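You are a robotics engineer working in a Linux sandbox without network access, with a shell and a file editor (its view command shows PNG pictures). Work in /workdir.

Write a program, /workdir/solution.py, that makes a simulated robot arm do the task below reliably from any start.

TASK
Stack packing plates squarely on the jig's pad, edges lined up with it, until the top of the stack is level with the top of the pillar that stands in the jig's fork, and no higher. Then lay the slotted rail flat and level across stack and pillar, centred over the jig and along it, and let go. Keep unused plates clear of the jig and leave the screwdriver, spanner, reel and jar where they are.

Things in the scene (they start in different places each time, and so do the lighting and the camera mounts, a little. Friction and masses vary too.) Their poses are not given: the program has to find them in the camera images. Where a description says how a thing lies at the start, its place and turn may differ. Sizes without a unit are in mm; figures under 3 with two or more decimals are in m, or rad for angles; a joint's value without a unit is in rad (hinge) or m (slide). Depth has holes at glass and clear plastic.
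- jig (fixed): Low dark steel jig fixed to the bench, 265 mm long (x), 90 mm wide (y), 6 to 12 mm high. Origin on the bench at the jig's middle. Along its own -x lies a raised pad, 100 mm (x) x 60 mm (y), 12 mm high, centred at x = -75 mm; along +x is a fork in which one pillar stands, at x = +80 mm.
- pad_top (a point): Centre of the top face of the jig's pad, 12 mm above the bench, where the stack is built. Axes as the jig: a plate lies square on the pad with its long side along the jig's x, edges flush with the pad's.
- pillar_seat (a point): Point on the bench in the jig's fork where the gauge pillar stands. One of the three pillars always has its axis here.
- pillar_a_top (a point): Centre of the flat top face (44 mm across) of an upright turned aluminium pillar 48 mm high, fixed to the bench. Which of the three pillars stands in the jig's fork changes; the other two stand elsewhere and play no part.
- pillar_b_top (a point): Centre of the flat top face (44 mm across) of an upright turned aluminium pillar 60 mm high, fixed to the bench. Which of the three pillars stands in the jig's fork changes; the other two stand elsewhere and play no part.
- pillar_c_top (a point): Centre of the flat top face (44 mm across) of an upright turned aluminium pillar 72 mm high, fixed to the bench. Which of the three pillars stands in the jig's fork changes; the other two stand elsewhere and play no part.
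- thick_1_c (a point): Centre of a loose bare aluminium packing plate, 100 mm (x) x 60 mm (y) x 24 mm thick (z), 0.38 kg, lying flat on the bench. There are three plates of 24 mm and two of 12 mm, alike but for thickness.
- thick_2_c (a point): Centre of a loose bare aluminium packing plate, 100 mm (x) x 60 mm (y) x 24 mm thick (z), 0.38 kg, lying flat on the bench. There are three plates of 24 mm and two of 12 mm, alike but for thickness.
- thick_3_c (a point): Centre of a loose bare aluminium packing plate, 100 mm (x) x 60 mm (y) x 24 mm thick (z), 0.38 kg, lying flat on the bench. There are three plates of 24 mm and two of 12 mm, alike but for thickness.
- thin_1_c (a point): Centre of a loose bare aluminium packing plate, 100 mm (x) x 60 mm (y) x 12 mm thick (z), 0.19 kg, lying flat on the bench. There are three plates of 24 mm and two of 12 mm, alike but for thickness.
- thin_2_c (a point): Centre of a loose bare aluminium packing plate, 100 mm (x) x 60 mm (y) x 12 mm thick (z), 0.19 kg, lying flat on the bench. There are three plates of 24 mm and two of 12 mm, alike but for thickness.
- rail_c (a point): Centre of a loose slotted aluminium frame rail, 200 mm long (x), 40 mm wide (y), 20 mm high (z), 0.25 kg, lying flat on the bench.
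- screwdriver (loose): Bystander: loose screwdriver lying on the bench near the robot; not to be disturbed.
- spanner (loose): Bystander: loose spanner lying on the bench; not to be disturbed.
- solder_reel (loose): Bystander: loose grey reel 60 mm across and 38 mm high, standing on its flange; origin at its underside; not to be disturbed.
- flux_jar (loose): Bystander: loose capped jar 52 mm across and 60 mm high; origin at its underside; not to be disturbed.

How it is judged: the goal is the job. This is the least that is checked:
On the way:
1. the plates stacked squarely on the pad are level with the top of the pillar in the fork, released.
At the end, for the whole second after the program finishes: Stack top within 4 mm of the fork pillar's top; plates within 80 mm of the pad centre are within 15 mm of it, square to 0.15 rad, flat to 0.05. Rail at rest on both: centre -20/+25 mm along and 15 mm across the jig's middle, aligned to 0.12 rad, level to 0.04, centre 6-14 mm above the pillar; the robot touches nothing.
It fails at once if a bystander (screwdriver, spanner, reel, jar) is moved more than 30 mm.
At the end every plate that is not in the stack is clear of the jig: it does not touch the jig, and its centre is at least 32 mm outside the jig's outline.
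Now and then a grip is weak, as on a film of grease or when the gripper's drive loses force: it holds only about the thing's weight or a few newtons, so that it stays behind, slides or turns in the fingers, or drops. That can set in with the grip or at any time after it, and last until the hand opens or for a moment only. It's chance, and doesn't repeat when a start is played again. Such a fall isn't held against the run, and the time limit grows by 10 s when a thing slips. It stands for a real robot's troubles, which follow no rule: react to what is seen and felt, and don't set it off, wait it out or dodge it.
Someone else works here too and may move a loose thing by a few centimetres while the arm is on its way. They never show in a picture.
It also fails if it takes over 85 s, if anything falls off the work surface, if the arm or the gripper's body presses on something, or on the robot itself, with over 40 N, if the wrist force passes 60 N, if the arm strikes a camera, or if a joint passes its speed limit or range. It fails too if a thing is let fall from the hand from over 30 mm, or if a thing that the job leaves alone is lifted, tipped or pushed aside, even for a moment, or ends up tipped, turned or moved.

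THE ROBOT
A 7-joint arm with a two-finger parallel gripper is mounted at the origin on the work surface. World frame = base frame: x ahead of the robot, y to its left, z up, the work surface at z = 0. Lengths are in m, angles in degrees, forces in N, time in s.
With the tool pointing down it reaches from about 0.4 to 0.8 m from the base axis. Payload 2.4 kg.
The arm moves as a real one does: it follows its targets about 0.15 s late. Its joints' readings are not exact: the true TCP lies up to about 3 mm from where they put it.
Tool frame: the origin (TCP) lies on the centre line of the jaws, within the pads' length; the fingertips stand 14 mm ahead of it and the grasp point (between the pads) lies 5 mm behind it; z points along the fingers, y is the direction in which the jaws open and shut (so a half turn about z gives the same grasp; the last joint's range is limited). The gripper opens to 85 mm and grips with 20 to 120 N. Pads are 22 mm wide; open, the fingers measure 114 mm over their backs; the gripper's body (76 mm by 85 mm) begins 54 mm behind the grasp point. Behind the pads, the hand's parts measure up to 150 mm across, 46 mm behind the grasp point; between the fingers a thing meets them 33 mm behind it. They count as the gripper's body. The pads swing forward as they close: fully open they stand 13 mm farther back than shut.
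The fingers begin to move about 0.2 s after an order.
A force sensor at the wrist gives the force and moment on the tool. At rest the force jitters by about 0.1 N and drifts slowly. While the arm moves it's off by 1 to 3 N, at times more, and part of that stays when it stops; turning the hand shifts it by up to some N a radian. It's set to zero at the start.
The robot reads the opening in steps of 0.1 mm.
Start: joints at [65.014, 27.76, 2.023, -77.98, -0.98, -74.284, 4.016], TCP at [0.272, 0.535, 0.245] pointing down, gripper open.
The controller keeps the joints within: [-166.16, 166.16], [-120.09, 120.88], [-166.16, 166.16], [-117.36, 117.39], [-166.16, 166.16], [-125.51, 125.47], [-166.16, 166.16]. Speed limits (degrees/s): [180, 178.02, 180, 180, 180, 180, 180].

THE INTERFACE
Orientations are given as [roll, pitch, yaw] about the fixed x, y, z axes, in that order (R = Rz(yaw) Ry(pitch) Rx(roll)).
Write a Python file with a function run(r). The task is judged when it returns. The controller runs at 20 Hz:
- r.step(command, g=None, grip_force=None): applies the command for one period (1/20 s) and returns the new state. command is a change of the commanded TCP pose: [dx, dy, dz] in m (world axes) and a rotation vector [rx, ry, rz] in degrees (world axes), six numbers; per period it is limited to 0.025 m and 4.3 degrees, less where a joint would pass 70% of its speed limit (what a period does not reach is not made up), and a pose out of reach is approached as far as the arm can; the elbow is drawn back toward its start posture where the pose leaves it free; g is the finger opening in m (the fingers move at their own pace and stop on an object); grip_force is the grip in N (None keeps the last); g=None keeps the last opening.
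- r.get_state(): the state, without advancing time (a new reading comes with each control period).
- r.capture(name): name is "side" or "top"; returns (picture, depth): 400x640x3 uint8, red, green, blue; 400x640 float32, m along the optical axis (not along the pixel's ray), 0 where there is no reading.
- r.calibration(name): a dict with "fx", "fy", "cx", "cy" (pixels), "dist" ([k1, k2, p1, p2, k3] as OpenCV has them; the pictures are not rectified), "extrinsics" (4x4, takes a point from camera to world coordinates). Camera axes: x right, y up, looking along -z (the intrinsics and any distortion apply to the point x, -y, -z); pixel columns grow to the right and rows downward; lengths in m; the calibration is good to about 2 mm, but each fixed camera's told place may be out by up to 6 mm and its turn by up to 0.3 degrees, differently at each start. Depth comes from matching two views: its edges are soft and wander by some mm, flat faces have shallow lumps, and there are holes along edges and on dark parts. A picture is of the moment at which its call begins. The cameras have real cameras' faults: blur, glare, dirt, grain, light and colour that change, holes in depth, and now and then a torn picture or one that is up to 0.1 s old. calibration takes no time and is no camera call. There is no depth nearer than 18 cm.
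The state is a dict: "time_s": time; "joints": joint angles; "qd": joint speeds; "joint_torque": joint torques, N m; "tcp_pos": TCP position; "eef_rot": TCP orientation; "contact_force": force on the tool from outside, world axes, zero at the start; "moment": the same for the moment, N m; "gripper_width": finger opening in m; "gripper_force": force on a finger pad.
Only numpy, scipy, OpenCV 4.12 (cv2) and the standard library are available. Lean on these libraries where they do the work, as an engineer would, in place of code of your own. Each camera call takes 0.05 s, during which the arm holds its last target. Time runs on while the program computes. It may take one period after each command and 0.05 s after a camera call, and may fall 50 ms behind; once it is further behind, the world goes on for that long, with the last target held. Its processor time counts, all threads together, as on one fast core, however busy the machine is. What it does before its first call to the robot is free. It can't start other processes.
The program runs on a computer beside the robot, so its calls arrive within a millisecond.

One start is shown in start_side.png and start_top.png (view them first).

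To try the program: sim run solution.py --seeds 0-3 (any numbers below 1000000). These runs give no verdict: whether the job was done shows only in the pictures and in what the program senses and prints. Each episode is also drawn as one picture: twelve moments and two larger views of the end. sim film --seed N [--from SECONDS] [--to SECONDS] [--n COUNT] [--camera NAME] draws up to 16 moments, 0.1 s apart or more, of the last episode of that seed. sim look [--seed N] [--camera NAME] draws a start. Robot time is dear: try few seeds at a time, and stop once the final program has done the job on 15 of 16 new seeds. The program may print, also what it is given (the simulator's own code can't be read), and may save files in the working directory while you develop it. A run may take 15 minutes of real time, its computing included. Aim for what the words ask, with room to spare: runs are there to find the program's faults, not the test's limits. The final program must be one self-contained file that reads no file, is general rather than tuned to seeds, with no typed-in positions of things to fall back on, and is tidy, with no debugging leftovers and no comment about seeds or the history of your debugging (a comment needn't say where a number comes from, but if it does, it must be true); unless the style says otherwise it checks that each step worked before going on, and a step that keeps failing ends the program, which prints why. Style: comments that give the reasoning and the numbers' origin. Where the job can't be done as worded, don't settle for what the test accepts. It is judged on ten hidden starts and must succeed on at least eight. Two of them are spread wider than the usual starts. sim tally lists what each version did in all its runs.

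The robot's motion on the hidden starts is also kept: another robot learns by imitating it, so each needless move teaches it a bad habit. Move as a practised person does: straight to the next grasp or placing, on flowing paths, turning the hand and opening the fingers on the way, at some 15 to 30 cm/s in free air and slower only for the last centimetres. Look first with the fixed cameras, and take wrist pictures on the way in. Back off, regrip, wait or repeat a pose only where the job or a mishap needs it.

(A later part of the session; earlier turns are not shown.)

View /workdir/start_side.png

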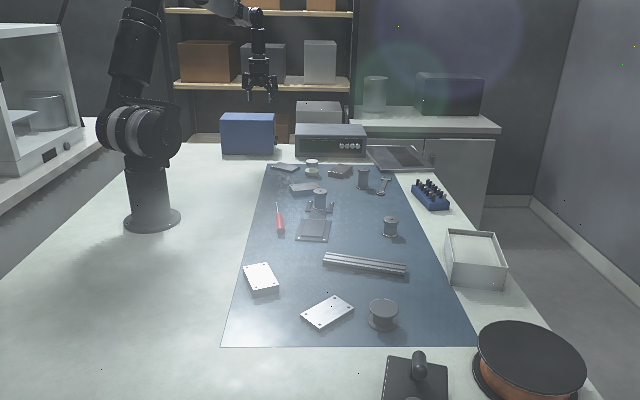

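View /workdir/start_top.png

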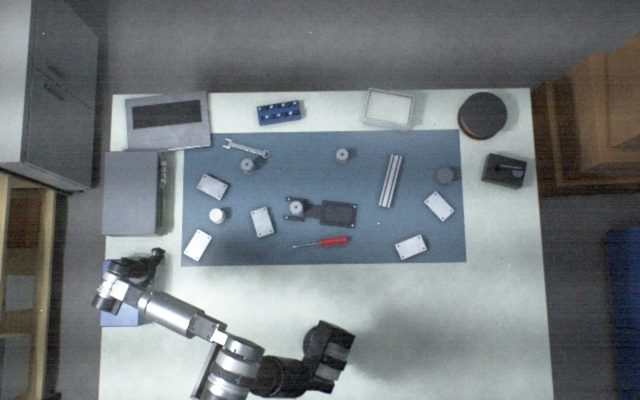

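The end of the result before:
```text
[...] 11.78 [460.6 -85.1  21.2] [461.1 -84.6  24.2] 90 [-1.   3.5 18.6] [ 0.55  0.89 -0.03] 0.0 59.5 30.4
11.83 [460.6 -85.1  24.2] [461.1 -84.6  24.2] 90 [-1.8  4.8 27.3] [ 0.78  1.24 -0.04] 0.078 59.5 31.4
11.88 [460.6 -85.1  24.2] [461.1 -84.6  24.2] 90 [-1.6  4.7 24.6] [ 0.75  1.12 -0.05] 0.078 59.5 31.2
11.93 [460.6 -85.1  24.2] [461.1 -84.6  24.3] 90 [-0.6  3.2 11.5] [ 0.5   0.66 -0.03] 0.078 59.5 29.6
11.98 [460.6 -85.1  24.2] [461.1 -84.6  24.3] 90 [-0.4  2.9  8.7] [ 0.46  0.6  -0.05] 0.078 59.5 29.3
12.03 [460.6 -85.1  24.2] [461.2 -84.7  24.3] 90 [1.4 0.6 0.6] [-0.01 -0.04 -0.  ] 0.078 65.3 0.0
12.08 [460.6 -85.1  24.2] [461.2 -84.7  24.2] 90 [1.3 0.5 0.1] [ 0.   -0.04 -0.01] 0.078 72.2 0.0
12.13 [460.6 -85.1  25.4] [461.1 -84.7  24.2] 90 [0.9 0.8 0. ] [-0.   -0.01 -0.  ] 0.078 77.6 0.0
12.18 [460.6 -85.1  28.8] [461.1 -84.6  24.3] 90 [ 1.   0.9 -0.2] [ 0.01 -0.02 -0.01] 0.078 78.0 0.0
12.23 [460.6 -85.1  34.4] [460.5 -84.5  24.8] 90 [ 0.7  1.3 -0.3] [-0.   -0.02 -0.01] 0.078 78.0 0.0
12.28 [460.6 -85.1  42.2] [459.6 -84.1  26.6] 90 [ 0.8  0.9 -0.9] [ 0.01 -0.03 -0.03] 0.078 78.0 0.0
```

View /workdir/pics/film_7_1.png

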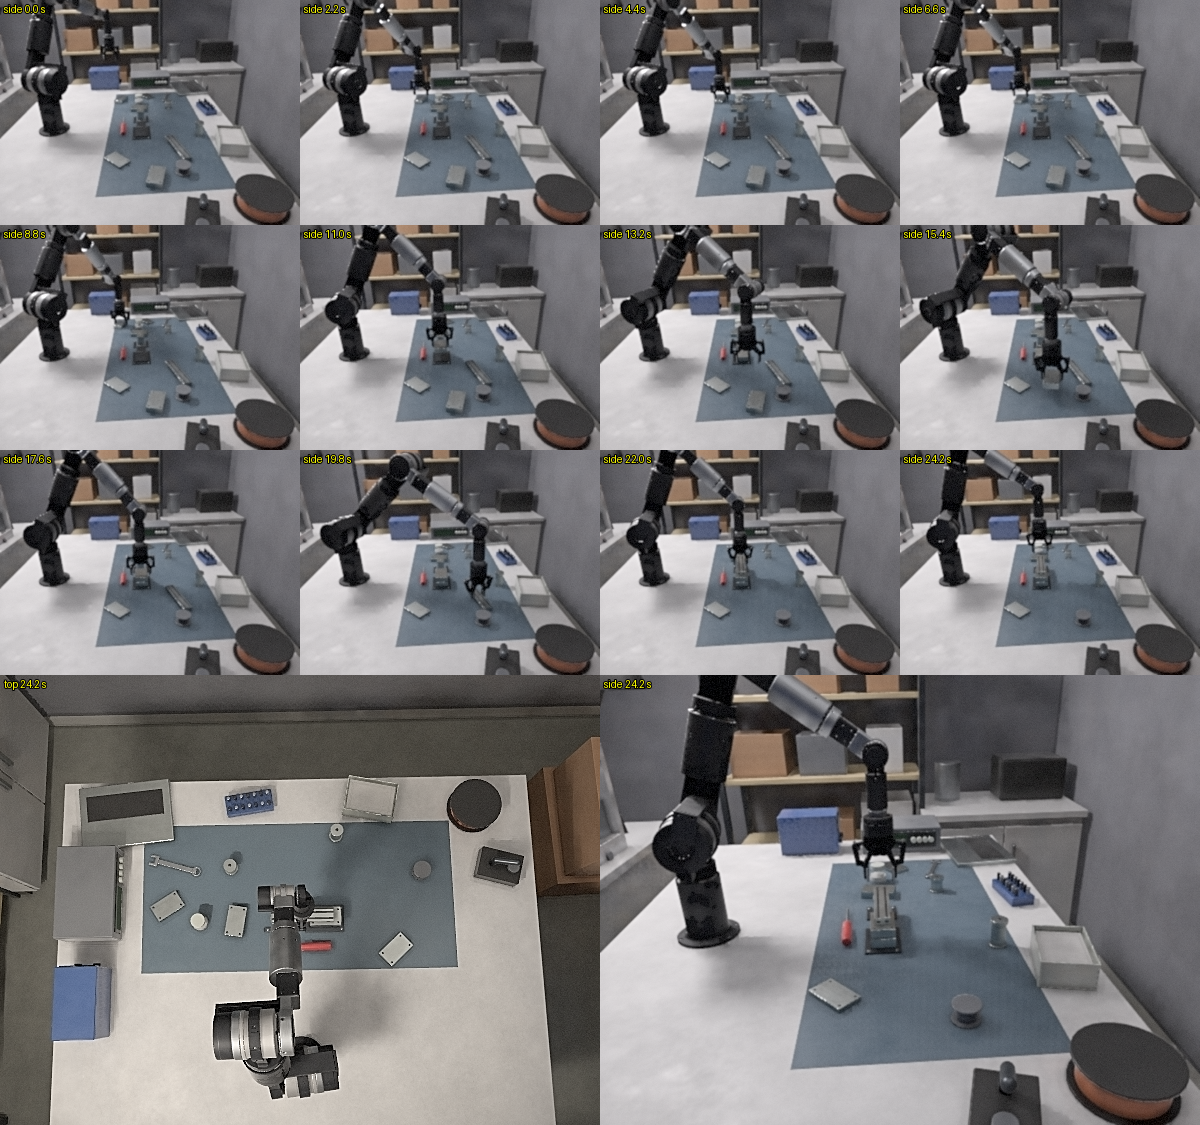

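```bash
cd /workdir; cat > solution.py <<'E'
"""Stack plates on the jig's pad up to the top of the fork's pillar, then lay the rail on both.

Seeing: both cameras are levelled on the bench and reconciled with each other. Depth finds
things and tells their heights; colour edges then place them to about a millimetre.
Moving: each reach and each carry is one arc over a height map, ending in a short straight run.
Checking: a last look before each grasp, the finger opening while carrying, the wrist force at
touchdown, and a look at what was laid while the fingers close on the next thing.
"""
import itertools
from collections import Counter
from dataclasses import dataclass, field, replace

import cv2
import numpy as np
from scipy import ndimage, optimize
from scipy.spatial.transform import Rotation

cv2.setNumThreads(1)    # processor time counts for all threads together, so more gain nothing

# Sizes from the task sheet, in m.
THICK, THIN, RAIL = (0.100, 0.060, 0.024), (0.100, 0.060, 0.012), (0.200, 0.040, 0.020)
PAD_X, PAD_TOP = -0.075, 0.012
PILLAR_X, PILLAR_RADIUS, PILLAR_HEIGHTS = 0.080, 0.022, (0.048, 0.060, 0.072)
# Half of the jig's outline (base plate, neck, fork) in its own frame, measured in the
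# pictures; it agrees with the sheet's 265 x 90 mm.
JIG_HALF = np.array([(-0.140, 0), (-0.140, 0.045), (-0.010, 0.045), (-0.010, 0.025),
                     (0.042, 0.025), (0.042, 0.043), (0.125, 0.043)])
JIG_HEIGHT = 0.006

# The searched part of the bench, in front of the arm, in cells of about one top-camera pixel.
CELL = 0.004
GRID = np.stack(np.meshgrid(np.arange(0.12, 0.88, CELL), np.arange(-0.70, 0.70, CELL),
                            indexing="ij"), -1)
ALL_YAWS = np.radians(np.arange(0, 180, 10))
# Least merit() for a block in a new place, and for one where it is expected. In recorded
# pictures real blocks scored about 2.1 to 3, and other things on the bench up to about 1.7.
FOUND, SEEN = 1.9, 1.5

PERIOD = 0.05
LAG = 0.135             # s by which the arm was measured to trail its target
SPEED = 0.28            # m/s in free air
ACCELERATION = 0.9      # m/s^2; adds only a tenth to the load on the grip
TURN_SPEED = np.radians(72)     # the controller allows 86 degrees/s
MAX_TWIST = np.radians(150)     # hand's yaw against its bearing from the base; joint 7 ends at 166
CREEP = 0.011           # m/s into a contact; the arm is stiff, and 0.015 m/s gave up to 27 N
BUMP = 16               # N; well above the heaviest load (4 N) plus the sensor's error in motion
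MAX_OPENING = 0.085
# Grip in N, ample for 0.38 kg. More does harm: the pads swing down as they shut, and a 50 N
# grip drove a plate into the bench with a 50 N spike at the wrist.
GRIP = 25
UNGRIPPABLE = 100       # cost of a grasp that must not be tried


class Failure(Exception):
    """The job cannot go on; the message says why."""


class Mishap(Exception):
    """A step went wrong with a block, in a way that another try may mend."""

    def __init__(self, block, what):
        super().__init__(f"the {block.name} {what}")
        self.block = block


class Lost(Mishap):
    """A mishap after which the block has to be searched for."""


class Halted(Exception):
    """A move was broken off; the arm is at rest."""


# ---------------------------------------------------------------------------- geometry

def turn(yaw):
    c, s = np.cos(yaw), np.sin(yaw)
    return np.array([[c, -s, 0], [s, c, 0], [0, 0, 1]])


def wrap(angle, period=np.pi):
    """Angle nearest to zero; plates, rail and grasps all repeat after a half turn."""
    return (angle + period / 2) % period - period / 2


def lean_and_yaw(rot):
    """Split a rotation into a turn about the vertical followed by a lean about a level axis."""
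    lean = Rotation.align_vectors([rot[:, 2]], [[0, 0, 1]])[0]
    upright = lean.as_matrix().T @ rot
    return lean.as_rotvec(), np.arctan2(upright[1, 0], upright[0, 0])


def at_height(xy, z):
    xy = np.asarray(xy, float)[..., :2]
    return np.concatenate([xy, np.broadcast_to(z, xy.shape[:-1])[..., None]], -1)


def lattice(half_x, half_y, step=0.005):
    """Points that fill a rectangle about the origin, in the plane z = 0."""
    x, y = (np.linspace(-h, h, int(2 * h / step) + 2) for h in (half_x, half_y))
    return at_height(np.stack(np.meshgrid(x, y), -1).reshape(-1, 2), 0.0)


def along_edges(corners, z, step=0.006):
    """Points and tangents along a polyline, short of its corners, which blur rounds off."""
    points, tangents = [], []
    for a, b in zip(corners[:-1], corners[1:]):
        length = np.linalg.norm(b - a)
        s = np.linspace(0.005, length - 0.005, max(2, int(length / step))) / length
        points.append(a + s[:, None] * (b - a))
        tangents.append(np.tile((b - a) / length, (len(s), 1)))
    return at_height(np.vstack(points), z), at_height(np.vstack(tangents), 0.0)


def pillar_rim(height):
    """Points and tangents round the top of the fork's pillar, in the jig's frame."""
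    angles = np.radians(np.arange(0, 360, 15))
    cos, sin = np.cos(angles), np.sin(angles)
    return (at_height(np.c_[PILLAR_X + PILLAR_RADIUS * cos, PILLAR_RADIUS * sin], height),
            at_height(np.c_[-sin, cos], 0.0))


def grid_around(point, reach):
    steps = np.arange(-int(reach / CELL), int(reach / CELL) + 1) * CELL
    return np.stack(np.meshgrid(point[0] + steps, point[1] + steps, indexing="ij"), -1)


def cells_of(points):
    """Index into a map over GRID for each point."""
    cells = np.rint((points[..., :2] - GRID[0, 0]) / CELL).astype(int)
    return tuple(np.moveaxis(np.clip(cells, 0, np.array(GRID.shape[:2]) - 1), -1, 0))


def grown(heights, margin):
    """A height map with everything widened by a margin."""
    side = 2 * round(margin / CELL) + 1
    return cv2.dilate(heights, cv2.getStructuringElement(cv2.MORPH_ELLIPSE, (side, side)))


def fit_plane(points):
    """(a, b, c) of z = a x + b y + c, closing in on the points within 6 mm (the depth's lumps)."""
    design, keep = at_height(points, 1.0), np.ones(len(points), bool)
    for band in (0.012, 0.008, 0.006, 0.006, 0.006):
        plane = np.linalg.lstsq(design[keep], points[keep, 2], rcond=None)[0]
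        keep = abs(design @ plane - points[:, 2]) < band
    return plane


@dataclass(eq=False)
class Pose:
    pos: np.ndarray
    rot: np.ndarray

    @property
    def yaw(self):
        return np.arctan2(self.rot[1, 0], self.rot[0, 0])

    @property
    def tilt(self):
        return np.arccos(min(1.0, self.rot[2, 2]))

    def world(self, points):
        return np.asarray(points) @ self.rot.T + self.pos

    def local(self, points):
        return (np.asarray(points) - self.pos) @ self.rot

    def move_to(self, other):
        self.pos, self.rot = other.pos.copy(), other.rot.copy()

    def near(self, other, distance, angle):
        return np.linalg.norm(self.pos - other.pos) < distance and abs(wrap(self.yaw - other.yaw)) < angle


@dataclass(eq=False)
class Block(Pose):
    """A plate or the rail. Its origin is the centre of its top face, the part the cameras see."""
    size: tuple

    @property
    def name(self):
        return {THICK: "thick plate", THIN: "thin plate", RAIL: "rail"}[self.size]

    def corners(self, grow=0.0):
        return np.array([(1, 1), (-1, 1), (-1, -1), (1, -1), (1, 1)]) * (np.array(self.size[:2]) / 2 + grow)

    def edges(self):
        return along_edges(self.corners(), 0.0)

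    def face(self, grow=0.0, step=0.005):
        return self.world(lattice(self.size[0] / 2 + grow, self.size[1] / 2 + grow, step))

    def covers(self, points, grow=0.0):
        offset = (np.asarray(points)[..., :2] - self.pos[:2]) @ turn(self.yaw)[:2, :2]
        return (abs(offset) < np.array(self.size[:2]) / 2 + grow).all(-1)


@dataclass(eq=False)
class Jig(Pose):
    pillar: float       # height of the pillar in the fork

    def edges(self):
        parts = [along_edges(JIG_HALF * (1, side), JIG_HEIGHT) for side in (1, -1)]
        return tuple(np.vstack(p) for p in zip(*parts, pillar_rim(self.pillar)))

    def distance(self, points):
        """How far points lie outside the rectangle round the jig."""
        p = self.local(at_height(points, 0.0))[..., :2]
        return np.linalg.norm(p - np.clip(p, JIG_HALF[1] * (1, -1), JIG_HALF.max(0)), axis=-1)

    def seat(self, size, below):
        """Where a block belongs on top of `below` metres of plates."""
        x = 0.0 if size == RAIL else PAD_X
        return Block(self.world((x, 0, PAD_TOP + below + size[2])), self.rot, size)

    def pad(self):
        """The pad has the very size of a thin plate."""
        return self.seat(THIN, -THIN[2])


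# ---------------------------------------------------------------------------- cameras

class Camera:
    """A fixed camera. Its pose is held in OpenCV's axes (y down, looking along +z)."""

    def __init__(self, name, told):
        self.name = name
        self.matrix = np.array([[told["fx"], 0, told["cx"]], [0, told["fy"], told["cy"]], [0, 0, 1]])
        self.dist = np.array(told["dist"], float)
        frame = np.array(told["extrinsics"], float)
        self.pose = Pose(frame[:3, 3], frame[:3, :3] * (1, -1, -1))
        pixels = np.mgrid[:640, :400].T.reshape(-1, 1, 2).astype(np.float32)
        rays = cv2.undistortPoints(pixels, self.matrix, self.dist).reshape(400, 640, 2)
        self.rays = at_height(rays, 1.0)

    def project(self, points, pose=None):
        p = (pose or self.pose).local(points)
        x, y = p[..., 0] / p[..., 2], p[..., 1] / p[..., 2]
        if self.dist.any():     # written out, as cv2.projectPoints is slow on whole grids
            k1, k2, p1, p2, k3 = self.dist
            r2 = x * x + y * y
            gain = 1 + r2 * (k1 + r2 * (k2 + r2 * k3))
            x, y = (x * gain + 2 * p1 * x * y + p2 * (r2 + 2 * x * x),
                    y * gain + 2 * p2 * x * y + p1 * (r2 + 2 * y * y))
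        return np.stack([x, y], -1) * self.matrix.diagonal()[:2] + self.matrix[:2, 2]


class View:
    """What one camera shows: colour, and per pixel the height of the surface (NaN in holes)."""

    def __init__(self, camera, shots):
        self.camera = camera
        pictures, depths = (np.array(layer) for layer in zip(*shots))
        # The median of three shots drops a torn one.
        self.picture = (np.median(pictures, 0) if len(shots) > 1 else pictures[0]).astype(np.float32)
        total, count = (cv2.blur(a.sum(0, dtype=np.float32), (3, 3)) for a in (depths, depths > 0))
        self.depth = np.where(count > 0.3, total / np.maximum(count, 0.3), np.nan)
        self.update()

    def update(self):
        """Work out the heights; needed again whenever the camera's pose is corrected."""
        pose = self.camera.pose
        self.z = (pose.pos[2] + self.depth * (self.camera.rays @ pose.rot[2])).astype(np.float32)
        self.z_around = cv2.dilate(np.nan_to_num(self.z), np.ones((5, 5), np.uint8))

    def cloud(self):
        valid = np.isfinite(self.depth)
        return self.camera.pose.world(self.camera.rays[valid] * self.depth[valid][:, None])

    def level(self):
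        """Correct the camera's tilt and height so that the bench comes out as the plane z = 0.

        0.3 degrees of tilt is 10 mm on the bench from 2 m up, the largest error there is.
        """
        p, pose = self.cloud()[::7], self.camera.pose
        plane = fit_plane(p[(abs(p[:, 2]) < 0.025) & (np.hypot(p[:, 0], p[:, 1]) < 0.95) & (p[:, 0] > -0.2)])
        pose.pos = pose.pos - (0, 0, plane @ at_height(pose.pos, 1.0))
        pose.rot = Rotation.from_rotvec([-plane[1], plane[0], 0]).as_matrix() @ pose.rot
        self.update()

    def sample(self, layer, points):
        u, v = np.rint(np.moveaxis(self.camera.project(points), -1, 0)).astype(int)
        return layer[np.clip(v, 0, 399), np.clip(u, 0, 639)]

    def rise(self, points):
        """Height of what is seen on the ray to each point, less the point's own."""
        return self.sample(self.z, points) - points[..., 2]

    def surface(self, points, aim=0.0):
        """+1 where a surface is seen at the points, -1 where none is, 0 where they are hidden.

        The vote changes sign at 6 mm, half the step between plates and between pillars.
        The rays may be aimed a little below the points.
        """
        rise = self.rise(points - (0, 0, aim)) - aim
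        return np.where(rise < 0.02, np.clip((0.006 - abs(rise)) / 0.003, -1, 1), 0)

    def height_map(self):
        """Height of things over GRID; NaN where unknown. Meant for the top camera."""
        points = self.cloud()
        points = points[((points[:, :2] > GRID[0, 0]) & (points[:, :2] < GRID[-1, -1])).all(1)]
        heights = np.full(GRID.shape[:2], -1.0, np.float32)
        np.maximum.at(heights, cells_of(points), points[:, 2].astype(np.float32))
        # Small holes (the clear jar has them) take the height of their tallest neighbour.
        heights = cv2.medianBlur(np.where(heights > -1, heights, ndimage.maximum_filter(heights, 5)), 3)
        # Nothing near the job is 13 cm tall but the arm; it and what it hides are unknown.
        return np.where(ndimage.maximum_filter((heights > 0.13) | (heights < -0.5), 7), np.nan, heights)


# ---------------------------------------------------------------------------- finding things

def edge_profiles(view, pose, edges, span=8.0, step=0.25):
    """Colour contrast across each visible edge point of a model, up to `span` pixels each way.

    Also returns how many steps each point moves along its profile per unit of
    (x, y, yaw, z, roll, pitch) of the model.
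    """
    points, tangents = pose.world(edges[0]), edges[1] @ pose.rot.T
    offsets = np.arange(-span, span + step / 2, step)
    visible = view.sample(view.z_around, points) < points[:, 2] + 0.03
    if not visible.any():
        return np.zeros((0, len(offsets))), np.zeros((0, 6))
    points, tangents = points[visible], tangents[visible]
    project, tiny = view.camera.project, 1e-4
    pixels = project(points)
    normals = (project(points + tiny * tangents) - pixels)[:, ::-1] * (1, -1)
    normals /= np.linalg.norm(normals, axis=1, keepdims=True)
    lever, (x, y, z) = points - pose.pos, np.eye(3)
    moves = (x, y, np.cross(z, lever), z, np.cross(x, lever), np.cross(y, lever))
    slopes = np.stack([((project(points + tiny * m) - pixels) * normals).sum(1) for m in moves], 1)
    where = (pixels[:, None] + offsets[:, None] * normals[:, None]).astype(np.float32)
    colours = cv2.remap(view.picture, where, None, cv2.INTER_LINEAR, borderMode=cv2.BORDER_REPLICATE)
    contrast = ndimage.gaussian_filter1d(colours, 0.6 / step, axis=1, order=1, mode="nearest")
    # The root keeps one glaring edge from outvoting all the dim ones; 0.01 covers blown-out parts.
    return np.sqrt(np.linalg.norm(contrast, axis=2) / step + 0.01), slopes / (tiny * step)


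NUDGES = np.random.default_rng(0).standard_normal((300, 6))     # a fixed search pattern
NUDGES = np.vstack([NUDGES, -NUDGES])


def fit_edges(views, model, spread):
    """Slide a model onto the colour edges; depth edges wander by some mm, these do not.

    `spread` is the doubt in (x, y, yaw) or in (x, y, yaw, z, roll, pitch). Returns the fitted
    model and how much its edges stand out from their surroundings (1 is not at all).
    """
    edges = model.edges()
    profiles, slopes = (np.vstack(p) for p in zip(*(edge_profiles(v, model, edges) for v in views)))
    if len(profiles) < 12:
        return replace(model), 1.0
    rows, middle = np.arange(len(profiles)), profiles.shape[1] // 2
    change, doubt = np.zeros(6), np.pad(spread, (0, 6 - len(spread)))
    for shrink, elite in ((1, 3), (0.5, 12), (0.25, 12), (0.12, 12)):
        tries = change + NUDGES * doubt * shrink
        columns = np.clip(np.rint(tries @ slopes.T).astype(int) + middle, 0, 2 * middle)
        scores = profiles[rows, columns].mean(1)
        change = tries[np.argsort(scores)[-elite:]].mean(0)
    rot = Rotation.from_rotvec(change[[4, 5, 2]]).as_matrix() @ model.rot
    return replace(model, pos=model.pos + change[[0, 1, 3]], rot=rot), scores.max() / profiles.mean()


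def best_rectangles(votes, grid, size, z, yaws, count):
    """The best places for a block's face in a map of votes: face inside, none in a rim round it."""
    window = grid_around((0, 0), np.hypot(*size[:2]) / 2 + 0.018)
    scores = []
    for yaw in yaws:
        model = Block(np.zeros(3), turn(yaw), size)
        inside = model.covers(window)
        rim = model.covers(window, 0.012) & ~inside
        scores.append(cv2.filter2D(votes.astype(np.float32), -1, inside / inside.sum() - rim / rim.sum(),
                                   borderType=cv2.BORDER_CONSTANT))
    best, which, found = np.max(scores, 0), np.argmax(scores, 0), []
    for _ in range(count):
        cell = np.unravel_index(best.argmax(), best.shape)
        found.append(Block(at_height(grid[cell], z), turn(yaws[which[cell]]), size))
        best[found[-1].covers(grid, 0.01)] = -2
    return found


def level_guesses(views, size, z, grid, yaws, count, known):
    """Rough poses of a level block with its top at z, leaving out the faces of known blocks."""
    # A slanting view counts the upper 6 mm of a block's near side as face. Aiming 3 mm low
    # shares that excess equally between the near and the far edge.
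    votes = np.mean([view.surface(at_height(grid, z), aim=0.003) for view in views], 0)
    for other in known:
        if abs(other.pos[2] - z) < 0.01:
            votes[other.covers(grid, 0.004)] = -1
    return best_rectangles(votes, grid, size, z, yaws, count)


def leaning_guesses(view, size, region):
    """Rough pose of a block whose face is the plane through the points over a region of GRID."""
    points = view.cloud()
    points = points[(points[:, 2] < 0.13) & ndimage.binary_erosion(region)[cells_of(points)]]
    if len(points) < 60:    # a plate's face fills about 400 pixels
        return []
    plane = fit_plane(points)
    centre = at_height(points.mean(0), plane @ at_height(points.mean(0), 1.0))
    frame = Pose(centre, Rotation.align_vectors([[-plane[0], -plane[1], 1]], [[0, 0, 1]])[0].as_matrix())
    grid = grid_around((0, 0), size[0] / 2 + 0.05)
    votes = view.surface(frame.world(at_height(grid, 0.0)))
    return [Block(frame.world(b.pos), frame.rot @ b.rot, size)
            for b in best_rectangles(votes, grid, size, 0.0, ALL_YAWS, 1)]


def visibility(views, block):
    """The share of a block's face that is not hidden, summed over the views."""
    return sum(np.mean(view.surface(block.face(-0.004)) != 0) for view in views)


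def merit(views, block, contrast):
    """How well a fit is borne out: up to 2 for depth, and up to 1.1 for its edges' contrast."""
    face, rim = block.face(-0.004), block.world(along_edges(block.corners(0.010), 0.0)[0])
    votes = sum(view.surface(face).mean() - view.surface(rim).mean() for view in views)
    return votes / max(visibility(views, block), 1.0) + min(contrast, 2.2) / 2


def find_jig(views):
    """Try every pillar-like thing as the one in the fork, with the jig at every turn round it."""
    heights = views[0].height_map()
    labels, _ = ndimage.label((heights > 0.036) & (heights < 0.09))
    parts = np.vstack([lattice(0.04, 0.02, 0.01) + (PAD_X, 0, PAD_TOP),
                       lattice(0.025, 0.018, 0.01) + (0.015, 0, JIG_HEIGHT)])   # pad and neck
    tries = []
    for label, box in enumerate(ndimage.find_objects(labels), 1):
        cells = labels[box] == label
        if not 0.4 < cells.sum() * CELL ** 2 / (np.pi * PILLAR_RADIUS ** 2) < 2.2:
            continue
        centre, height = at_height(GRID[box][cells].mean(0), 0.0), np.percentile(heights[box][cells], 70)
        jigs = [Jig(centre - PILLAR_X * turn(yaw)[:, 0], turn(yaw), height)
                for yaw in np.radians(np.arange(0, 360, 4))]
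        points = np.array([jig.world(parts) for jig in jigs])
        votes = np.mean([view.surface(points) for view in views], (0, 2))
        peaks = (votes == ndimage.maximum_filter1d(votes, 9, mode="wrap")) & (votes > 0)
        tries += [(votes[i], jigs[i]) for i in np.flatnonzero(peaks)]
    fits = []
    for votes, jig in sorted(tries, key=lambda t: -t[0])[:6]:
        # Each camera gets its own fit, as they do not agree yet; either may be smudged there.
        rough = [fit_edges([view], jig, (0.005, 0.005, 0.06))[0] for view in views]
        fine = [fit_edges([view], guess, (0.002, 0.002, 0.02)) for view, guess in zip(views, rough)]
        fits.append((votes + fine[0][1] + fine[1][1], fine[0][0]))
    if not fits:
        raise Failure("the jig is not to be seen")
    return max(fits, key=lambda fit: fit[0])[1]


def gauge_pillar(views, jig):
    """Which pillar is in the fork: by depth, and by where its rim lies in the side picture."""
    def evidence(height):
        top = jig.world(lattice(0.010, 0.010, 0.003) + (PILLAR_X, 0, height))
        misses = [np.median(np.fmin(abs(view.rise(top)), 0.024)) for view in views]
        profiles = edge_profiles(views[1], jig, pillar_rim(height))[0]
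        middle = profiles.shape[1] // 2
        contrast = profiles[:, middle - 2:middle + 3].mean() / profiles.mean() if len(profiles) else 1.0
        return contrast - np.mean(misses) / 0.012
    return max(PILLAR_HEIGHTS, key=evidence)


def find_blocks(views, jig):
    """The rail and up to five plates lying flat on the bench, clear of each other."""
    left, fits = {RAIL: 1, THICK: 3, THIN: 2}, []
    for size, count in left.items():
        for guess in level_guesses(views, size, size[2], GRID, ALL_YAWS, count + 2, [jig.pad()]):
            block, contrast = fit_edges(views[:1], guess, (0.004, 0.004, 0.06))
            fits.append((merit(views, block, contrast), block))
    blocks = []
    for value, block in sorted(fits, key=lambda fit: -fit[0]):
        if value > FOUND and left[block.size] and not any(b.covers(block.pos) for b in blocks):
            blocks.append(block)
            left[block.size] -= 1
    return blocks


def reconcile(views, jig, blocks):
    """Make the cameras agree, and share out what is left of their errors.

    The side camera is moved until it sees the blocks where the top camera does. The two told
    places are out independently, so the best guess then lies halfway between both.
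    """
    top, side = (view.camera for view in views)
    points, pixels = [], []
    for block in blocks:
        seen, contrast = fit_edges(views[1:], block, (0.004, 0.006, 0.02))
        if contrast > 1.25:
            corners = at_height(block.corners()[:4], 0.0)
            points.append(block.world(corners))
            pixels.append(side.project(seen.world(corners)))
    if len(points) < 3:
        return
    points, pixels = np.vstack(points), np.vstack(pixels)

    def moved(change):
        return Pose(side.pose.pos + change[:3], Rotation.from_rotvec(change[3:]).as_matrix() @ side.pose.rot)

    def misfit(change):
        # In standard deviations: half a pixel; the sheet's 6 mm and 0.3 degrees, and much
        # less in the height and tilt, which the levelling has settled.
        return np.r_[(side.project(points, moved(change)) - pixels).ravel() / 0.5,
                     change / (0.006, 0.006, 0.002, 0.001, 0.001, 0.005)]

    change = optimize.least_squares(misfit, np.zeros(6), loss="soft_l1", x_scale=0.001).x
    before, side.pose = side.pose, moved(change)
    centre, rot = points.mean(0), turn(-change[5] / 2)
    shift = at_height(before.world(side.pose.local(centre)) - centre, 0.0) / 2
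    for pose in (top.pose, side.pose, jig, *blocks):
        pose.pos, pose.rot = centre + shift + rot @ (pose.pos - centre), rot @ pose.rot
    for view in views:
        view.update()


def track(views, block, known):
    """Find a block again within 7 cm and 45 degrees of where it was; None if it is not seen."""
    old, contrast = fit_edges(views, block, (0.002, 0.002, 0.02))
    value = merit(views, old, contrast)
    if block.tilt < 0.05:
        grid = grid_around(block.pos, block.size[0] / 2 + 0.07)
        yaws = block.yaw + np.radians(np.arange(-45, 46, 7.5))
        guess = level_guesses(views, block.size, block.pos[2], grid, yaws, 1, known)[0]
        new, contrast = fit_edges(views, guess, (0.003, 0.004, 0.05))
        new_value = merit(views, new, contrast)
        # The old place wins a near tie: the hand hides parts of the block and blurs the evidence.
        if new_value > max(value + 0.1, SEEN):
            return new if new_value > FOUND or unmoved(new, block) else None
    return old if value > SEEN else None


def unmoved(seen, block):
    """Within 8 mm and 5 degrees, which is what a partly hidden block is measured to."""
    return seen is not None and seen.near(block, 0.008, 0.09)


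def find_fallen(views, block, known, extra):
    """Search for a block that fell near block.pos and may now lean on something.

    `extra` is the height seen over GRID beyond what the known things account for.
    """
    reach, fits = 0.3, []
    grid = grid_around(block.pos, reach)
    for guess in level_guesses(views, block.size, block.size[2], grid, ALL_YAWS, 2, known):
        fit, contrast = fit_edges(views, guess, (0.004, 0.004, 0.06))
        # A head start, since a fit with three more freedoms always scores a little higher.
        fits.append((merit(views, fit, contrast), 0.15, fit))
    near = np.linalg.norm(GRID - block.pos[:2], axis=-1) < reach
    labels, _ = ndimage.label(ndimage.binary_opening(near & (extra > 0.007), iterations=2))
    for label in np.argsort(np.bincount(labels.ravel())[1:])[-2:] + 1:
        for guess in leaning_guesses(views[0], block.size, labels == label):
            fit = fit_edges(views, guess, (0.005, 0.005, 0.08, 0.002, 0.04, 0.04))[0]
            fit, contrast = fit_edges(views, fit, (0.002, 0.002, 0.02, 0.002, 0.03, 0.02))
            if not any(abs(fit.pos[2] - b.pos[2]) < 0.006 and b.covers(fit.pos, -0.01) for b in known):
                fits.append((merit(views, fit, contrast), 0.0, fit))
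    value, _, fit = max(fits, key=lambda f: f[0] + f[1])
    return fit if value > FOUND else None


# ---------------------------------------------------------------------------- the arm

@dataclass
class Hand:
    """A TCP pose. The yaw is not wrapped, so it also says which way round the wrist is wound."""
    pos: np.ndarray
    yaw: float
    lean: np.ndarray = field(default_factory=lambda: np.zeros(3))   # rotation vector off vertical

    @classmethod
    def from_vector(cls, vector):
        return cls(vector[:3].copy(), vector[3], vector[4:].copy())

    @property
    def vector(self):
        return np.r_[self.pos, self.yaw, self.lean]

    @property
    def frame(self):
        """Like a held block's: x along it, y across the jaws, z back up the hand."""
        return Pose(self.pos, Rotation.from_rotvec(self.lean).as_matrix() @ turn(self.yaw))

    def backed(self, distance):
        return replace(self, pos=self.frame.world((0, 0, distance)))


def twists(pos, yaw):
    """The equivalent yaws, a half turn apart, that joint 7 can reach at a place."""
    bearing = np.arctan2(pos[1], pos[0])
    yaws = bearing + wrap(yaw - bearing) + np.pi * np.arange(-1, 2)
    return yaws[abs(yaws - bearing) < MAX_TWIST]


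def tip_reach(opening):
    """How far the fingertips stand ahead of the TCP: 14 mm shut, 1 mm open, on an arc between."""
    return 0.014 - 0.013 * (opening / MAX_OPENING) ** 2.5


def hand_points(opening):
    """The underside of the hand (body, palm, fingertips, links, knuckles) in Hand.frame.

    The sizes are the sheet's, but for the links, which are put halfway between their ends.
    """
    half = opening / 2
    parts = [lattice(0.038, 0.0425, 0.012) + (0, 0, 0.059), lattice(0.02, half, 0.012) + (0, 0, 0.038)]
    for side in (1, -1):
        parts += [lattice(0.011, 0.007, 0.006) + (0, side * (half + 0.007), -tip_reach(opening)),
                  lattice(0.016, 0.005, 0.008) + (0, side * (half + 0.019), 0.028),
                  lattice(0.020, 0.005, 0.008) + (0, side * (half + 0.028), 0.048)]
    return np.vstack(parts)


def plan_path(start, goal, heights, body, rise, sink):
    """A single arc from start to goal, as rows of Hand.vector about 1 mm apart.

    The hand backs straight out by `rise` and comes straight in over the last `sink`. Between
    them runs the shortest cubic Bezier curve with upright ends that carries the points `body`
    over the height map, and the hand turns on the way.
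    """
    a, b = start.backed(rise).vector, goal.backed(sink).vector
    u = np.linspace(0, 1, 61)[:, None]
    across = u * u * (3 - 2 * u)
    arc = a + across * (b - a)
    # Bow outward where the chord would pass nearer the base than the arm reaches (0.4 m).
    radius = np.linalg.norm(arc[:, :2], axis=1, keepdims=True)
    bow = 4 * across * (1 - across)
    lack = min(0.43, radius[0, 0], radius[-1, 0]) - radius
    arc[:, :2] *= 1 + max(0.0, (lack[1:-1] / bow[1:-1]).max()) * bow / radius

    # Margins are 8 mm at the ends. 8 cm from them they have grown to 20 mm upward and 40 mm
    # sideways, as a thing may have been moved by a few centimetres since it was seen.
    probes = arc[::2]
    points = np.array([Hand.from_vector(row).frame.world(body) for row in probes])
    cells, above = cells_of(points), points[..., 2] - probes[:, 2:3]
    tight, wide = ((grown(heights, sideways)[cells] + upward - above).max(1)
                   for sideways, upward in ((0.008, 0.008), (0.040, 0.020)))
    away = np.minimum(*(np.linalg.norm(probes[:, :2] - end[:2], axis=1) for end in (a, b)))
    need = tight + np.clip(away / 0.08, 0, 1) * (wide - tight)

    # Long moves keep some upright run-in and run-out, so that their bends are not sharp.
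    z0, z3 = max(a[2], need[0]), max(b[2], need[-1])
    least, lifts = min(0.05, 0.2 * np.linalg.norm(b[:2] - a[:2])), np.arange(0, 0.20, 0.01)
    z1, z2 = (z.ravel() for z in np.meshgrid(z0 + lifts + (least if rise else 0), z3 + lifts + least))
    weights = np.hstack([(1 - u) ** 3, 3 * u * (1 - u) ** 2, 3 * u * u * (1 - u), u ** 3])
    curves = np.c_[np.full_like(z1, z0), z1, z2, np.full_like(z1, z3)] @ weights.T
    shortfall = np.maximum(need - curves[:, ::2] - 0.002, 0).max(1)
    lengths = np.hypot(np.diff(curves), np.linalg.norm(np.diff(arc[:, :2], axis=0), axis=1)).sum(1)
    arc[:, 2] = curves[np.argmin(lengths + 100 * shortfall)]

    path = np.vstack([start.vector, arc, goal.vector])
    s = path_length(path)
    even = np.linspace(0, s[-1], int(s[-1] / 0.001) + 3)
    return np.column_stack([np.interp(even, s, column) for column in path.T])


def turn_angles(path):
    return np.linalg.norm(np.diff(path[:, 3:], axis=0), axis=1)


def path_length(path):
    """Distance along a path; a turn counts as the way a point 5 cm out would go."""
    steps = np.hypot(np.linalg.norm(np.diff(path[:, :3], axis=0), axis=1), 0.05 * turn_angles(path))
    return np.r_[0, np.cumsum(np.maximum(steps, 1e-9))]


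def timing(path, limit):
    """Times for a path's points, within the speed, turning and acceleration limits.

    `limit` gives a further speed limit from the distance still to go.
    """
    s = path_length(path)
    step = np.diff(s)
    bend = np.linalg.norm(np.gradient(np.gradient(path[:, :3], s, axis=0), s, axis=0), axis=1)
    bend = ndimage.gaussian_filter1d(bend, 3, mode="nearest")
    speed = np.minimum.reduce([np.minimum(SPEED, limit(s[-1] - s) + 0 * s),
                               np.sqrt(1.5 * ACCELERATION / (bend + 1e-6)),
                               np.r_[TURN_SPEED * step / (turn_angles(path) + 1e-12), 0]])
    speed[0] = 0
    # Under a constant acceleration v^2 grows by 2 a s: one running minimum for each direction.
    ramp = 2 * ACCELERATION * s
    squared = np.minimum(np.minimum.accumulate(speed ** 2 - ramp) + ramp,
                         np.minimum.accumulate((speed ** 2 + ramp)[::-1])[::-1] - ramp)
    speed = np.sqrt(np.maximum(squared, 1e-6))
    return np.r_[0, np.cumsum(2 * step / (speed[1:] + speed[:-1]))]


class Arm:
    """Keeps the commanded pose, since the controller only takes changes of it."""

    def __init__(self, robot):
        self.robot = robot
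        self.state = robot.get_state()
        self.opening = MAX_OPENING
        self.target = Hand(self.pos, np.radians(self.state["eef_rot"][2]))
        self.adopt_actual_pose()

    @property
    def pos(self):
        return np.array(self.state["tcp_pos"])

    @property
    def force(self):
        return np.array(self.state["contact_force"])

    @property
    def width(self):
        return self.state["gripper_width"]

    def adopt_actual_pose(self):
        """At rest and free of contact, the controller's target is where the arm is."""
        rot = Rotation.from_euler("xyz", self.state["eef_rot"], degrees=True).as_matrix()
        lean, yaw = lean_and_yaw(rot * (1, -1, -1))
        self.target = Hand(self.pos, self.target.yaw + wrap(yaw - self.target.yaw, 2 * np.pi), lean)

    def step(self, goal=None):
        """One period toward a pose, within the controller's 25 mm and 4.3 degrees."""
        old = self.target
        change = (goal or old).vector - old.vector
        excess = max(1, np.linalg.norm(change[:3]) / 0.024, np.linalg.norm(change[3:]) / np.radians(4.2))
        self.target = Hand.from_vector(old.vector + change / excess)
        rotation = Rotation.from_matrix(self.target.frame.rot @ old.frame.rot.T).as_rotvec(degrees=True)
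        self.state = self.robot.step([*(self.target.pos - old.pos), *rotation], g=self.opening, grip_force=GRIP)

    def wait(self, seconds, until=lambda: False):
        for _ in range(round(seconds / PERIOD)):
            if until():
                break
            self.step()

    def follow(self, path, limit=lambda togo: SPEED, touch_within=0.0):
        """Drive along a path, yielding the distance to go after each period.

        Raises Halted on a contact, except in the last `touch_within`, where one is expected.
        """
        times, s = timing(path, limit), path_length(path)
        for t in np.arange(1, int(times[-1] / PERIOD) + 2) * PERIOD:
            self.step(Hand.from_vector(np.array([np.interp(t, times, column) for column in path.T])))
            togo, force = s[-1] - np.interp(t, times, s), np.linalg.norm(self.force)
            # For the first 0.2 s the hand may still be pressing on what it has gripped or laid.
            if force > BUMP and t > 0.2 and togo >= touch_within:
                self.back_off(0.008 * self.force / force)
                raise Halted("touched something")
            # The controller silently drops what it cannot reach. Lag alone rounds off bends by
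            # a few mm, and less at the slow end of a path.
            if np.linalg.norm(path[:, :3] - self.pos, axis=1).min() > (0.015 if togo > 0.02 else 0.005):
                self.wait(0.4)
                self.adopt_actual_pose()
                raise Halted("could not keep to its path")
            yield togo

    def back_off(self, way):
        """Take the target, which runs ahead of the hand, back behind it at once."""
        goal = replace(self.target, pos=self.pos + way)
        for _ in range(4):
            self.step(goal)

    def brake(self):
        """Stop in free air, running out over a few periods (never downward) without a jolt."""
        pace = (self.target.pos - self.pos) / LAG * PERIOD
        pace[2] = max(pace[2], 0)
        for share in (0.6, 0.3):
            self.step(replace(self.target, pos=self.target.pos + share * pace))


# ---------------------------------------------------------------------------- the job

@dataclass
class Grasp:
    hand: Hand
    opening: float
    offset: np.ndarray      # the TCP in the block's frame
    cost: float             # how much is wrong with it, as the seconds it is worth to avoid it


class Job:
    def __init__(self, robot):
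        self.robot = robot
        self.arm = Arm(robot)
        self.cameras = [Camera(name, robot.calibration(name)) for name in ("top", "side")]
        views = self.look(3)
        for view in views:
            view.level()
        jig = find_jig(views)
        self.loose = find_blocks(views, jig)
        reconcile(views, jig, self.loose)
        jig.pillar = gauge_pillar(views, jig)
        self.jig = fit_edges(views, jig, (0.003, 0.003, 0.015))[0]
        self.built = []         # what has been laid on the pad, bottom first; the rail comes last
        self.fresh = None       # the block last laid, until it has been looked at
        self.side_error = 0.0   # how far across the jig the hand is from where the cameras put it
        self.clutter = np.zeros(GRID.shape[:2], np.float32)
        self.map_clutter(views[0])
        print(f"pillar {jig.pillar * 1000:.0f} mm; found: " + ", ".join(b.name for b in self.loose))

    # ---- knowing the scene

    def look(self, shots=1, cameras=None):
        return [View(camera, [self.robot.capture(camera.name) for _ in range(shots)])
                for camera in cameras or self.cameras]

    def known(self, but=None):
        """Everything block-shaped whose place is known."""
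        return [b for b in self.loose + self.built + [self.jig.pad()] if b is not but]

    def map_clutter(self, view):
        """Map the height of everything but the blocks; hidden places keep what was known."""
        heights = view.height_map()
        heights[heights < 0.010] = 0        # the depth's lumps
        # The spanner and the screwdriver's shaft are too low for depth, but narrow and bright.
        grey = view.sample(view.picture.mean(2), at_height(GRID, 0.0))
        ground = cv2.morphologyEx(grey, cv2.MORPH_OPEN, np.ones((9, 9), np.uint8))
        heights[(grey > 1.35 * cv2.blur(ground, (3, 3)) + 10) & (heights == 0)] = 0.006
        off_jig = self.jig.distance(GRID)
        keep = np.isnan(heights) | (off_jig < 0.006)
        for block in self.known():
            keep |= block.covers(GRID, 0.012)
        self.clutter = np.where(keep, self.clutter, heights).astype(np.float32)
        self.clutter[off_jig == 0] = JIG_HEIGHT
        pillar = np.linalg.norm(GRID - self.jig.world((PILLAR_X, 0, 0))[:2], axis=-1) < PILLAR_RADIUS
        self.clutter[pillar] = self.jig.pillar

    def heights(self, but=None):
        heights = self.clutter.copy()
        for block in self.known(but):
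            points = block.face(-0.001, 0.0025)
            np.maximum.at(heights, cells_of(points), points[:, 2].astype(np.float32))
        return heights

    def refresh(self, views, but=None):
        """Note loose blocks that have moved; for the rest the earlier, clearer sighting stands."""
        for block in self.loose:
            if block is not but and visibility(views, block) > 0.8:
                seen = track(views, block, self.known(block))
                if seen and not unmoved(seen, block):
                    block.move_to(seen)

    def check_top(self, views):
        """Check the uppermost thing laid. If it is out of line it counts as loose again."""
        block = self.built[-1]
        if any(block.covers(b.face(), 0.005).any() for b in self.loose):
            return      # what lies on it is dealt with first
        if block.size != RAIL and visibility(views, block) < 0.4:
            return      # hidden by the arm; its touchdown has vouched for it
        seat = self.jig.seat(block.size, sum(b.size[2] for b in self.built[:-1]))
        # Half of what the job tolerates, which is 15 mm and, for the rail, 0.12 rad.
        in_line = lambda seen: seen is not None and seen.near(seat, 0.0075, 0.06)
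        seen = track(views, block, self.known(block))
        if not in_line(seen):   # one picture may be torn, so doubt gets a second look
            seen = track(self.look(3), block, self.known(block))
        if seen and block is self.fresh:
            # The jaws centre a block, so its error across the jig is the hand's own, unless
            # it is more than the cameras and joints could be out by.
            across = seat.local(seen.pos)[1]
            self.side_error += 0.7 * across if abs(across) < 0.012 else 0.0
        self.fresh = None
        if not in_line(seen):
            self.loose.append(self.built.pop())
            if seen is None:
                raise Lost(block, "is not seen where it was laid")
            block.move_to(seen)
            raise Mishap(block, "lies out of line")

    # ---- deciding

    def choose_grasp(self, block):
        """The grasp across a block's middle, or as near to it as the things around allow."""
        heights = self.heights(block)
        maps = [grown(heights, margin) for margin in (0.0, 0.004, 0.008, 0.012)]
        lean, yaw = lean_and_yaw(block.rot)
        width, thickness = block.size[1:]
        # The fingertips stop 3 mm short of the underside, which is what the TCP may be out by.
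        deepest, best = thickness - 0.003, None
        for shift, play, bite in itertools.product((0, 0.01, -0.01, 0.02, -0.02, 0.03, -0.03), (0.025, 0.016),
                                                   (deepest, min(deepest, 0.012), 0.006)):
            cost = 60 * abs(shift) + 60 * (0.025 - play) + 1.5 * (1 - bite / deepest)
            if best and cost >= best.cost:
                continue
            offset = np.array([shift, 0, tip_reach(width) - bite])
            hand = Hand(block.world(offset), yaw, lean)
            points = hand.frame.world(np.vstack([hand_points(width + play), hand_points(width)]))
            room = sum((points[:, 2] - m[cells_of(points)]).min() > 0.0015 for m in maps)
            cost += (UNGRIPPABLE, 12, 5, 1.5, 0)[room]
            if not best or cost < best.cost:
                best = Grasp(hand, width + play, offset, cost)
        # The sheet gives the reach as about 0.4 to 0.8 m.
        best.cost += 300 * max(0, abs(np.hypot(*block.pos[:2]) - 0.6) - 0.19) + 5 * block.tilt
        face = block.face(-0.01)
        if block.tilt > 0.8 or (heights[cells_of(face)] > face[:, 2] + 0.006).mean() > 0.1:
            best.cost += UNGRIPPABLE    # too steep, or something lies on it
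        return best

    def fouls_jig(self, block):
        """Spare plates must be off the jig with their centres 32 mm out; a few mm are added."""
        return self.jig.distance(block.pos) < 0.037 or self.jig.distance(block.face()).min() < 0.003

    def choose_plate(self, lacking, fouling):
        """The first of the set of plates that makes up the lacking height at the least cost.

        Costs are in seconds. A plate on the jig has to be moved anyway, so using it is a gain.
        """
        def way(a, b):
            return np.linalg.norm((a.pos - b.pos)[:2]) / SPEED + 0.4 * abs(wrap(a.yaw - b.yaw)) / TURN_SPEED

        pad = self.jig.pad()
        grasp_costs = {b: self.choose_grasp(b).cost for b in self.loose if b.size != RAIL}
        costs = {b: 3 + cost + 2 * way(b, pad) - 12 * (b in fouling)
                 for b, cost in grasp_costs.items() if cost < UNGRIPPABLE}
        plans = [(sum(costs[b] for b in chosen) + way(self.arm.target, first) - way(pad, first)
                  - 5 * (first in fouling[:1]), first)
                 for count in range(1, 6) for chosen in itertools.combinations(costs, count)
                 if abs(sum(b.size[2] for b in chosen) - lacking) < 0.001 for first in chosen]
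        if not plans:
            raise Failure(f"no plates that can be gripped make up the last {lacking * 1000:.0f} mm")
        return min(plans, key=lambda plan: plan[0])[1]

    def next_move(self):
        """The block to move next and its seat (None for a place out of the way), or None."""
        below = sum(b.size[2] for b in self.built if b.size != RAIL)
        lacking = self.jig.pillar - PAD_TOP - below
        fouling = sorted((b for b in self.loose if self.fouls_jig(b)), key=lambda b: -b.pos[2])
        if lacking > 0.001:
            block = self.choose_plate(lacking, fouling)
            in_the_way = [b for b in fouling if b is not block and self.jig.pad().covers(b.face(), 0.02).any()]
            return (in_the_way[0], None) if in_the_way else (block, self.jig.seat(block.size, below))
        spare = [b for b in fouling if b.size != RAIL]
        if spare:
            return spare[0], None
        if self.built[-1].size == RAIL:
            return None
        for block in self.loose:
            if block.size == RAIL:
                return block, self.jig.seat(RAIL, below)
        raise Failure("the rail is not to be found")

    def free_place(self, block):
        """The nearest bare place on the bench for a block and the fingers beside it."""
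        room = ndimage.distance_transform_edt(self.heights(block) == 0) * CELL
        spots = GRID[(room > block.size[0] / 2 + 0.025) & (self.jig.distance(GRID) > 0.09)
                     & (abs(np.linalg.norm(GRID, axis=-1) - 0.58) < 0.14)]
        if not len(spots):
            raise Failure(f"there is no room to put the {block.name} aside")
        spot = spots[np.linalg.norm(spots - block.pos[:2], axis=1).argmin()]
        return Block(at_height(spot, block.size[2]), turn(block.yaw), block.size)

    # ---- acting

    def empty_path(self, goal, opening, sink):
        """A path for the empty hand, which first backs off whatever is between its fingers."""
        heights, body, frame = self.heights(), hand_points(opening), self.arm.target.frame
        between = heights[cells_of(frame.world(lattice(0.011, 0.035)))].max()
        rise = float(np.clip(between + 0.008 - frame.world(body)[:, 2].min(), 0, 0.045))
        return plan_path(self.arm.target, goal, heights, body, rise, sink), rise

    def withdraw(self, goal):
        try:
            for _ in self.arm.follow(self.empty_path(goal, self.arm.opening, 0.0)[0]):
                pass
        except Halted as why:
            raise Failure(f"the withdrawing hand {why}") from None
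        self.arm.wait(LAG)

    def last_look(self, block):
        """Make sure that nobody has moved a block, while there is still room to stop.

        The side camera sees in under the hand, so one picture from it will do if all is well.
        """
        if unmoved(track(self.look(1, self.cameras[1:]), block, self.known(block)), block):
            return
        seen = track(self.look(3), block, self.known(block))
        if seen is None:
            raise Lost(block, "is not where it was")
        if not unmoved(seen, block):
            block.move_to(seen)
            raise Mishap(block, "has been moved")

    def take(self, block, place):
        """Reach for a block and grip it; returns the grasp."""
        arm, grasp = self.arm, self.choose_grasp(block)
        if grasp.cost >= UNGRIPPABLE:
            raise Failure(f"the fingers cannot get at the {block.name}")
        # Of the two ways round, take the one with the least turning there and on to the place.
        grasp.hand.yaw = min(twists(block.pos, grasp.hand.yaw), key=lambda yaw: (
            abs(yaw - arm.target.yaw) + abs(twists(place.pos, place.yaw) - yaw).min()))
        level = tip_reach(grasp.opening) - grasp.offset[2]      # way to go with the tips at its top
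        path, rise = self.empty_path(grasp.hand, max(grasp.opening, arm.opening), level + 0.012)
        length, looked = path_length(path)[-1], False
        arm.opening = max(arm.opening, grasp.opening) if rise == 0 else arm.opening
        arm.wait(0.8, lambda: rise == 0 or arm.width > arm.opening - 0.008)     # last block is free
        try:
            for togo in arm.follow(path, lambda togo: 0.07 + 2.5 * np.maximum(togo - level, 0)):
                if length - togo >= rise:
                    arm.opening = grasp.opening
                if not looked and togo < level + 0.022:
                    looked = True
                    self.last_look(block)
                if togo < level + 0.004:    # only after a slip can the fingers still be opening
                    arm.wait(1.0, lambda: arm.width > grasp.opening - 0.004)
        except Halted as why:
            self.withdraw(arm.target.backed(0.04))
            raise Lost(block, f"was not reached: the hand {why}") from None

        arm.opening = 0.0
        arm.step()
        if self.built:      # the fingers take 0.4 s to close and the arm is off the jig: look now
            views = self.look()
            self.check_top(views)
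            self.refresh(views, but=block)
        arm.wait(1.0, lambda: arm.width < block.size[1] + 0.001 and arm.state["gripper_force"] > GRIP / 2)
        if abs(arm.width - block.size[1]) > 0.004:
            raise Lost(block, "was not caught between the fingers")
        return grasp

    def lower_until_touch(self, block, path, goal, beyond):
        """Follow a path that runs on past the goal, until the block is felt to rest."""
        arm, forces = self.arm, []
        for togo in arm.follow(path, lambda togo: CREEP + 4.5 * np.maximum(togo - beyond - 0.001, 0),
                               touch_within=beyond + 0.03):
            # The fingers are always told to shut, so they close in when the block has gone.
            if arm.width < block.size[1] - 0.005:
                block.pos, arm.opening = arm.pos, block.size[1] + 0.025
                arm.brake()
                raise Lost(block, "slipped out of the fingers")
            forces.append(arm.force[2])
            # At the expected height 3.5 N over the recent level (jitter is 0.3 N) is a touch.
            # Higher up it has slid or turned in the grip, and a firmer push lays it flat.
            on_time = arm.pos[2] - goal.pos[2] < 0.003
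            if togo < beyond + 0.03 and (forces[-1] > 10 or on_time and forces[-1] - np.median(forces[-10:]) > 3.5):
                return
        raise Failure(f"the {block.name} found nothing to rest on")

    def lay(self, block, grasp, place):
        """Carry the held block to its place, feel it touch down and start to let go."""
        arm = self.arm
        offset = arm.target.frame.rot.T @ block.rot @ grasp.offset  # the frames may be a half turn apart
        yaw = min(twists(place.pos, place.yaw), key=lambda y: abs(y - arm.target.yaw))
        goal = Hand(place.pos + turn(yaw) @ offset - self.side_error * self.jig.rot[:, 1], yaw)
        underside = lattice(block.size[0] / 2, block.size[1] / 2, 0.008) - offset - (0, 0, block.size[2])
        body = np.vstack([hand_points(block.size[1]), underside])
        beyond = 0.010      # well past the TCP's 3 mm error, so that it is the touch that ends it
        for rise in (0.010, 0.030, 0.050):      # after a halt, go higher
            path = plan_path(arm.target, goal.backed(-beyond), self.heights(block), body, rise, beyond + rise + 0.002)
            try:
                self.lower_until_touch(block, path, goal, beyond)
                break
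            except Halted as why:
                print(f"carrying the {block.name}, the hand {why}")
        else:
            raise Failure(f"the {block.name} cannot be brought to its place")
        arm.opening = block.size[1] + 0.018
        # The target runs ahead of the hand; taking it back takes the pressure off.
        arm.step(replace(arm.target, pos=at_height(arm.target.pos, arm.pos[2] + 0.0005)))
        block.move_to(place)

    def search(self, block, from_here):
        """Find a block that has gone astray, moving the arm out of view only if need be."""
        arm = self.arm
        arm.wait(0.3)       # a fall of 10 cm takes 0.15 s; let it bounce and settle
        for aside in (False, True) if from_here else (True,):
            if aside:
                # 0.6 rad round the base takes the whole arm off the spot in the top picture,
                # and toward +y it is behind the spot for the side camera as well.
                bearing = np.arctan2(block.pos[1], block.pos[0])
                spot = turn(bearing + (0.6 if bearing < 0.35 else -0.6)) @ (0.5, 0, 0.18)
                self.withdraw(Hand(spot, min(twists(spot, arm.target.yaw), key=lambda y: abs(y - arm.target.yaw))))
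            views = self.look(3)
            extra = np.nan_to_num(views[0].height_map() - grown(self.heights(block), 0.004))
            found = find_fallen(views, block, self.known(block), extra)
            # With the arm above it, only a block lying plainly on the bench is trusted.
            if found and not aside and abs(found.pos[2] - block.size[2]) < 1e-6 and not self.fouls_jig(found):
                block.move_to(found)
                return
        if found:
            block.move_to(found)
        else:
            print(f"the {block.name} is not found lying so that it can be gripped")
            self.loose.remove(block)
        self.refresh(views, but=block)
        self.map_clutter(views[0])

    def advance(self):
        """Do the next thing that the job needs. Returns True when there is none left."""
        arm, move = self.arm, self.next_move()
        if move is None:
            arm.wait(0.8, lambda: arm.width > arm.opening - 0.008)
            self.withdraw(arm.target.backed(0.07))
            views = self.look()
            self.check_top(views)
            self.refresh(views)
            return self.next_move() is None
        block, seat = move
        place = seat or self.free_place(block)
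        self.lay(block, self.take(block, place), place)
        if seat:
            self.loose.remove(block)
            self.built.append(block)
            self.fresh = block
        return False

    def run(self):
        mishaps = Counter()
        while True:
            try:
                if self.advance():
                    return
            except Mishap as mishap:
                print(f"{self.arm.state['time_s']:.1f} s: {mishap}")
                if self.arm.opening == 0:   # a grip broken off before the lift
                    self.arm.opening = MAX_OPENING
                    self.arm.wait(1.0, lambda: self.arm.width > MAX_OPENING - 0.005)
                mishaps[mishap.block] += 1
                if mishaps[mishap.block] > 5:
                    raise Failure(f"six tries went wrong; at the last, {mishap}") from None
                if isinstance(mishap, Lost):
                    self.search(mishap.block, from_here=True)


def run(r):
    try:
        Job(r).run()
        print("done: the stack is level with the pillar and the rail lies across both")
    except Failure as failure:
        print(f"stopped: {failure}")
E
cat > tail.py <<'E'

import traceback
_run=run; _J=[None]
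def _t(): return '%5.2f'%_J[0].robot.get_state()['time_s']
_init=Job.__init__
def _i(s,r): _J[0]=s; _init(s,r); print('  jig',s.jig.pos.round(3),round(np.degrees(s.jig.yaw)))
Job.__init__=_i
_merit=merit; _M=[]
def merit(*a): v=_merit(*a); _M.append(round(float(v),2)); return v
_fb=find_blocks
def find_blocks(*a): _M.clear(); o=_fb(*a); print('  merits',sorted(_M)[::-1][:8]); return o
_ff=find_fallen
def find_fallen(*a):
    _M.clear(); o=_ff(*a); print('  fallen',_M,o and (o.pos.round(3),round(np.degrees(o.yaw)),round(np.degrees(o.tilt)))); return o
_track=track
def track(v,b,k):
    _M.clear(); o=_track(v,b,k); j=_J[0]
    if b in j.built: print('  ',_t(),'CHECK',b.name,_M,o and ((b.local(o.pos)[:2]*1e3).round(1),round(np.degrees(wrap(o.yaw-b.yaw)),1)))
    elif len(v)==1 and _M[0]<2 or not unmoved(o,b): print('  ',_t(),'track',b.name,len(v),_M,o and (((o.pos-b.pos)[:2]*1e3).round(1),round(np.degrees(wrap(o.yaw-b.yaw)),1)))
    return o
_take=Job.take
def _tk(s,b,p):
    g=_take(s,b,p); print('  ',_t(),'took',b.name,b.pos.round(3),'cost %.1f'%g.cost,'' if g.cost<.01 else (g.offset.round(3),g.opening)); return g
Job.take=_tk
_lo=Job.lower_until_touch
def _l(s,b,p,g,be):
    _lo(s,b,p,g,be); e=(s.arm.pos-g.pos)*1e3
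    if abs(e).max()>1.5: print('  ',_t(),'touch',e.round(1),s.arm.force.round(1))
Job.lower_until_touch=_l
def run(r):
    r=Rec(r)
    try: _run(r)
    except Exception: print(traceback.format_exc())
    finally: r.save()
E
sh go.sh 2-9
```

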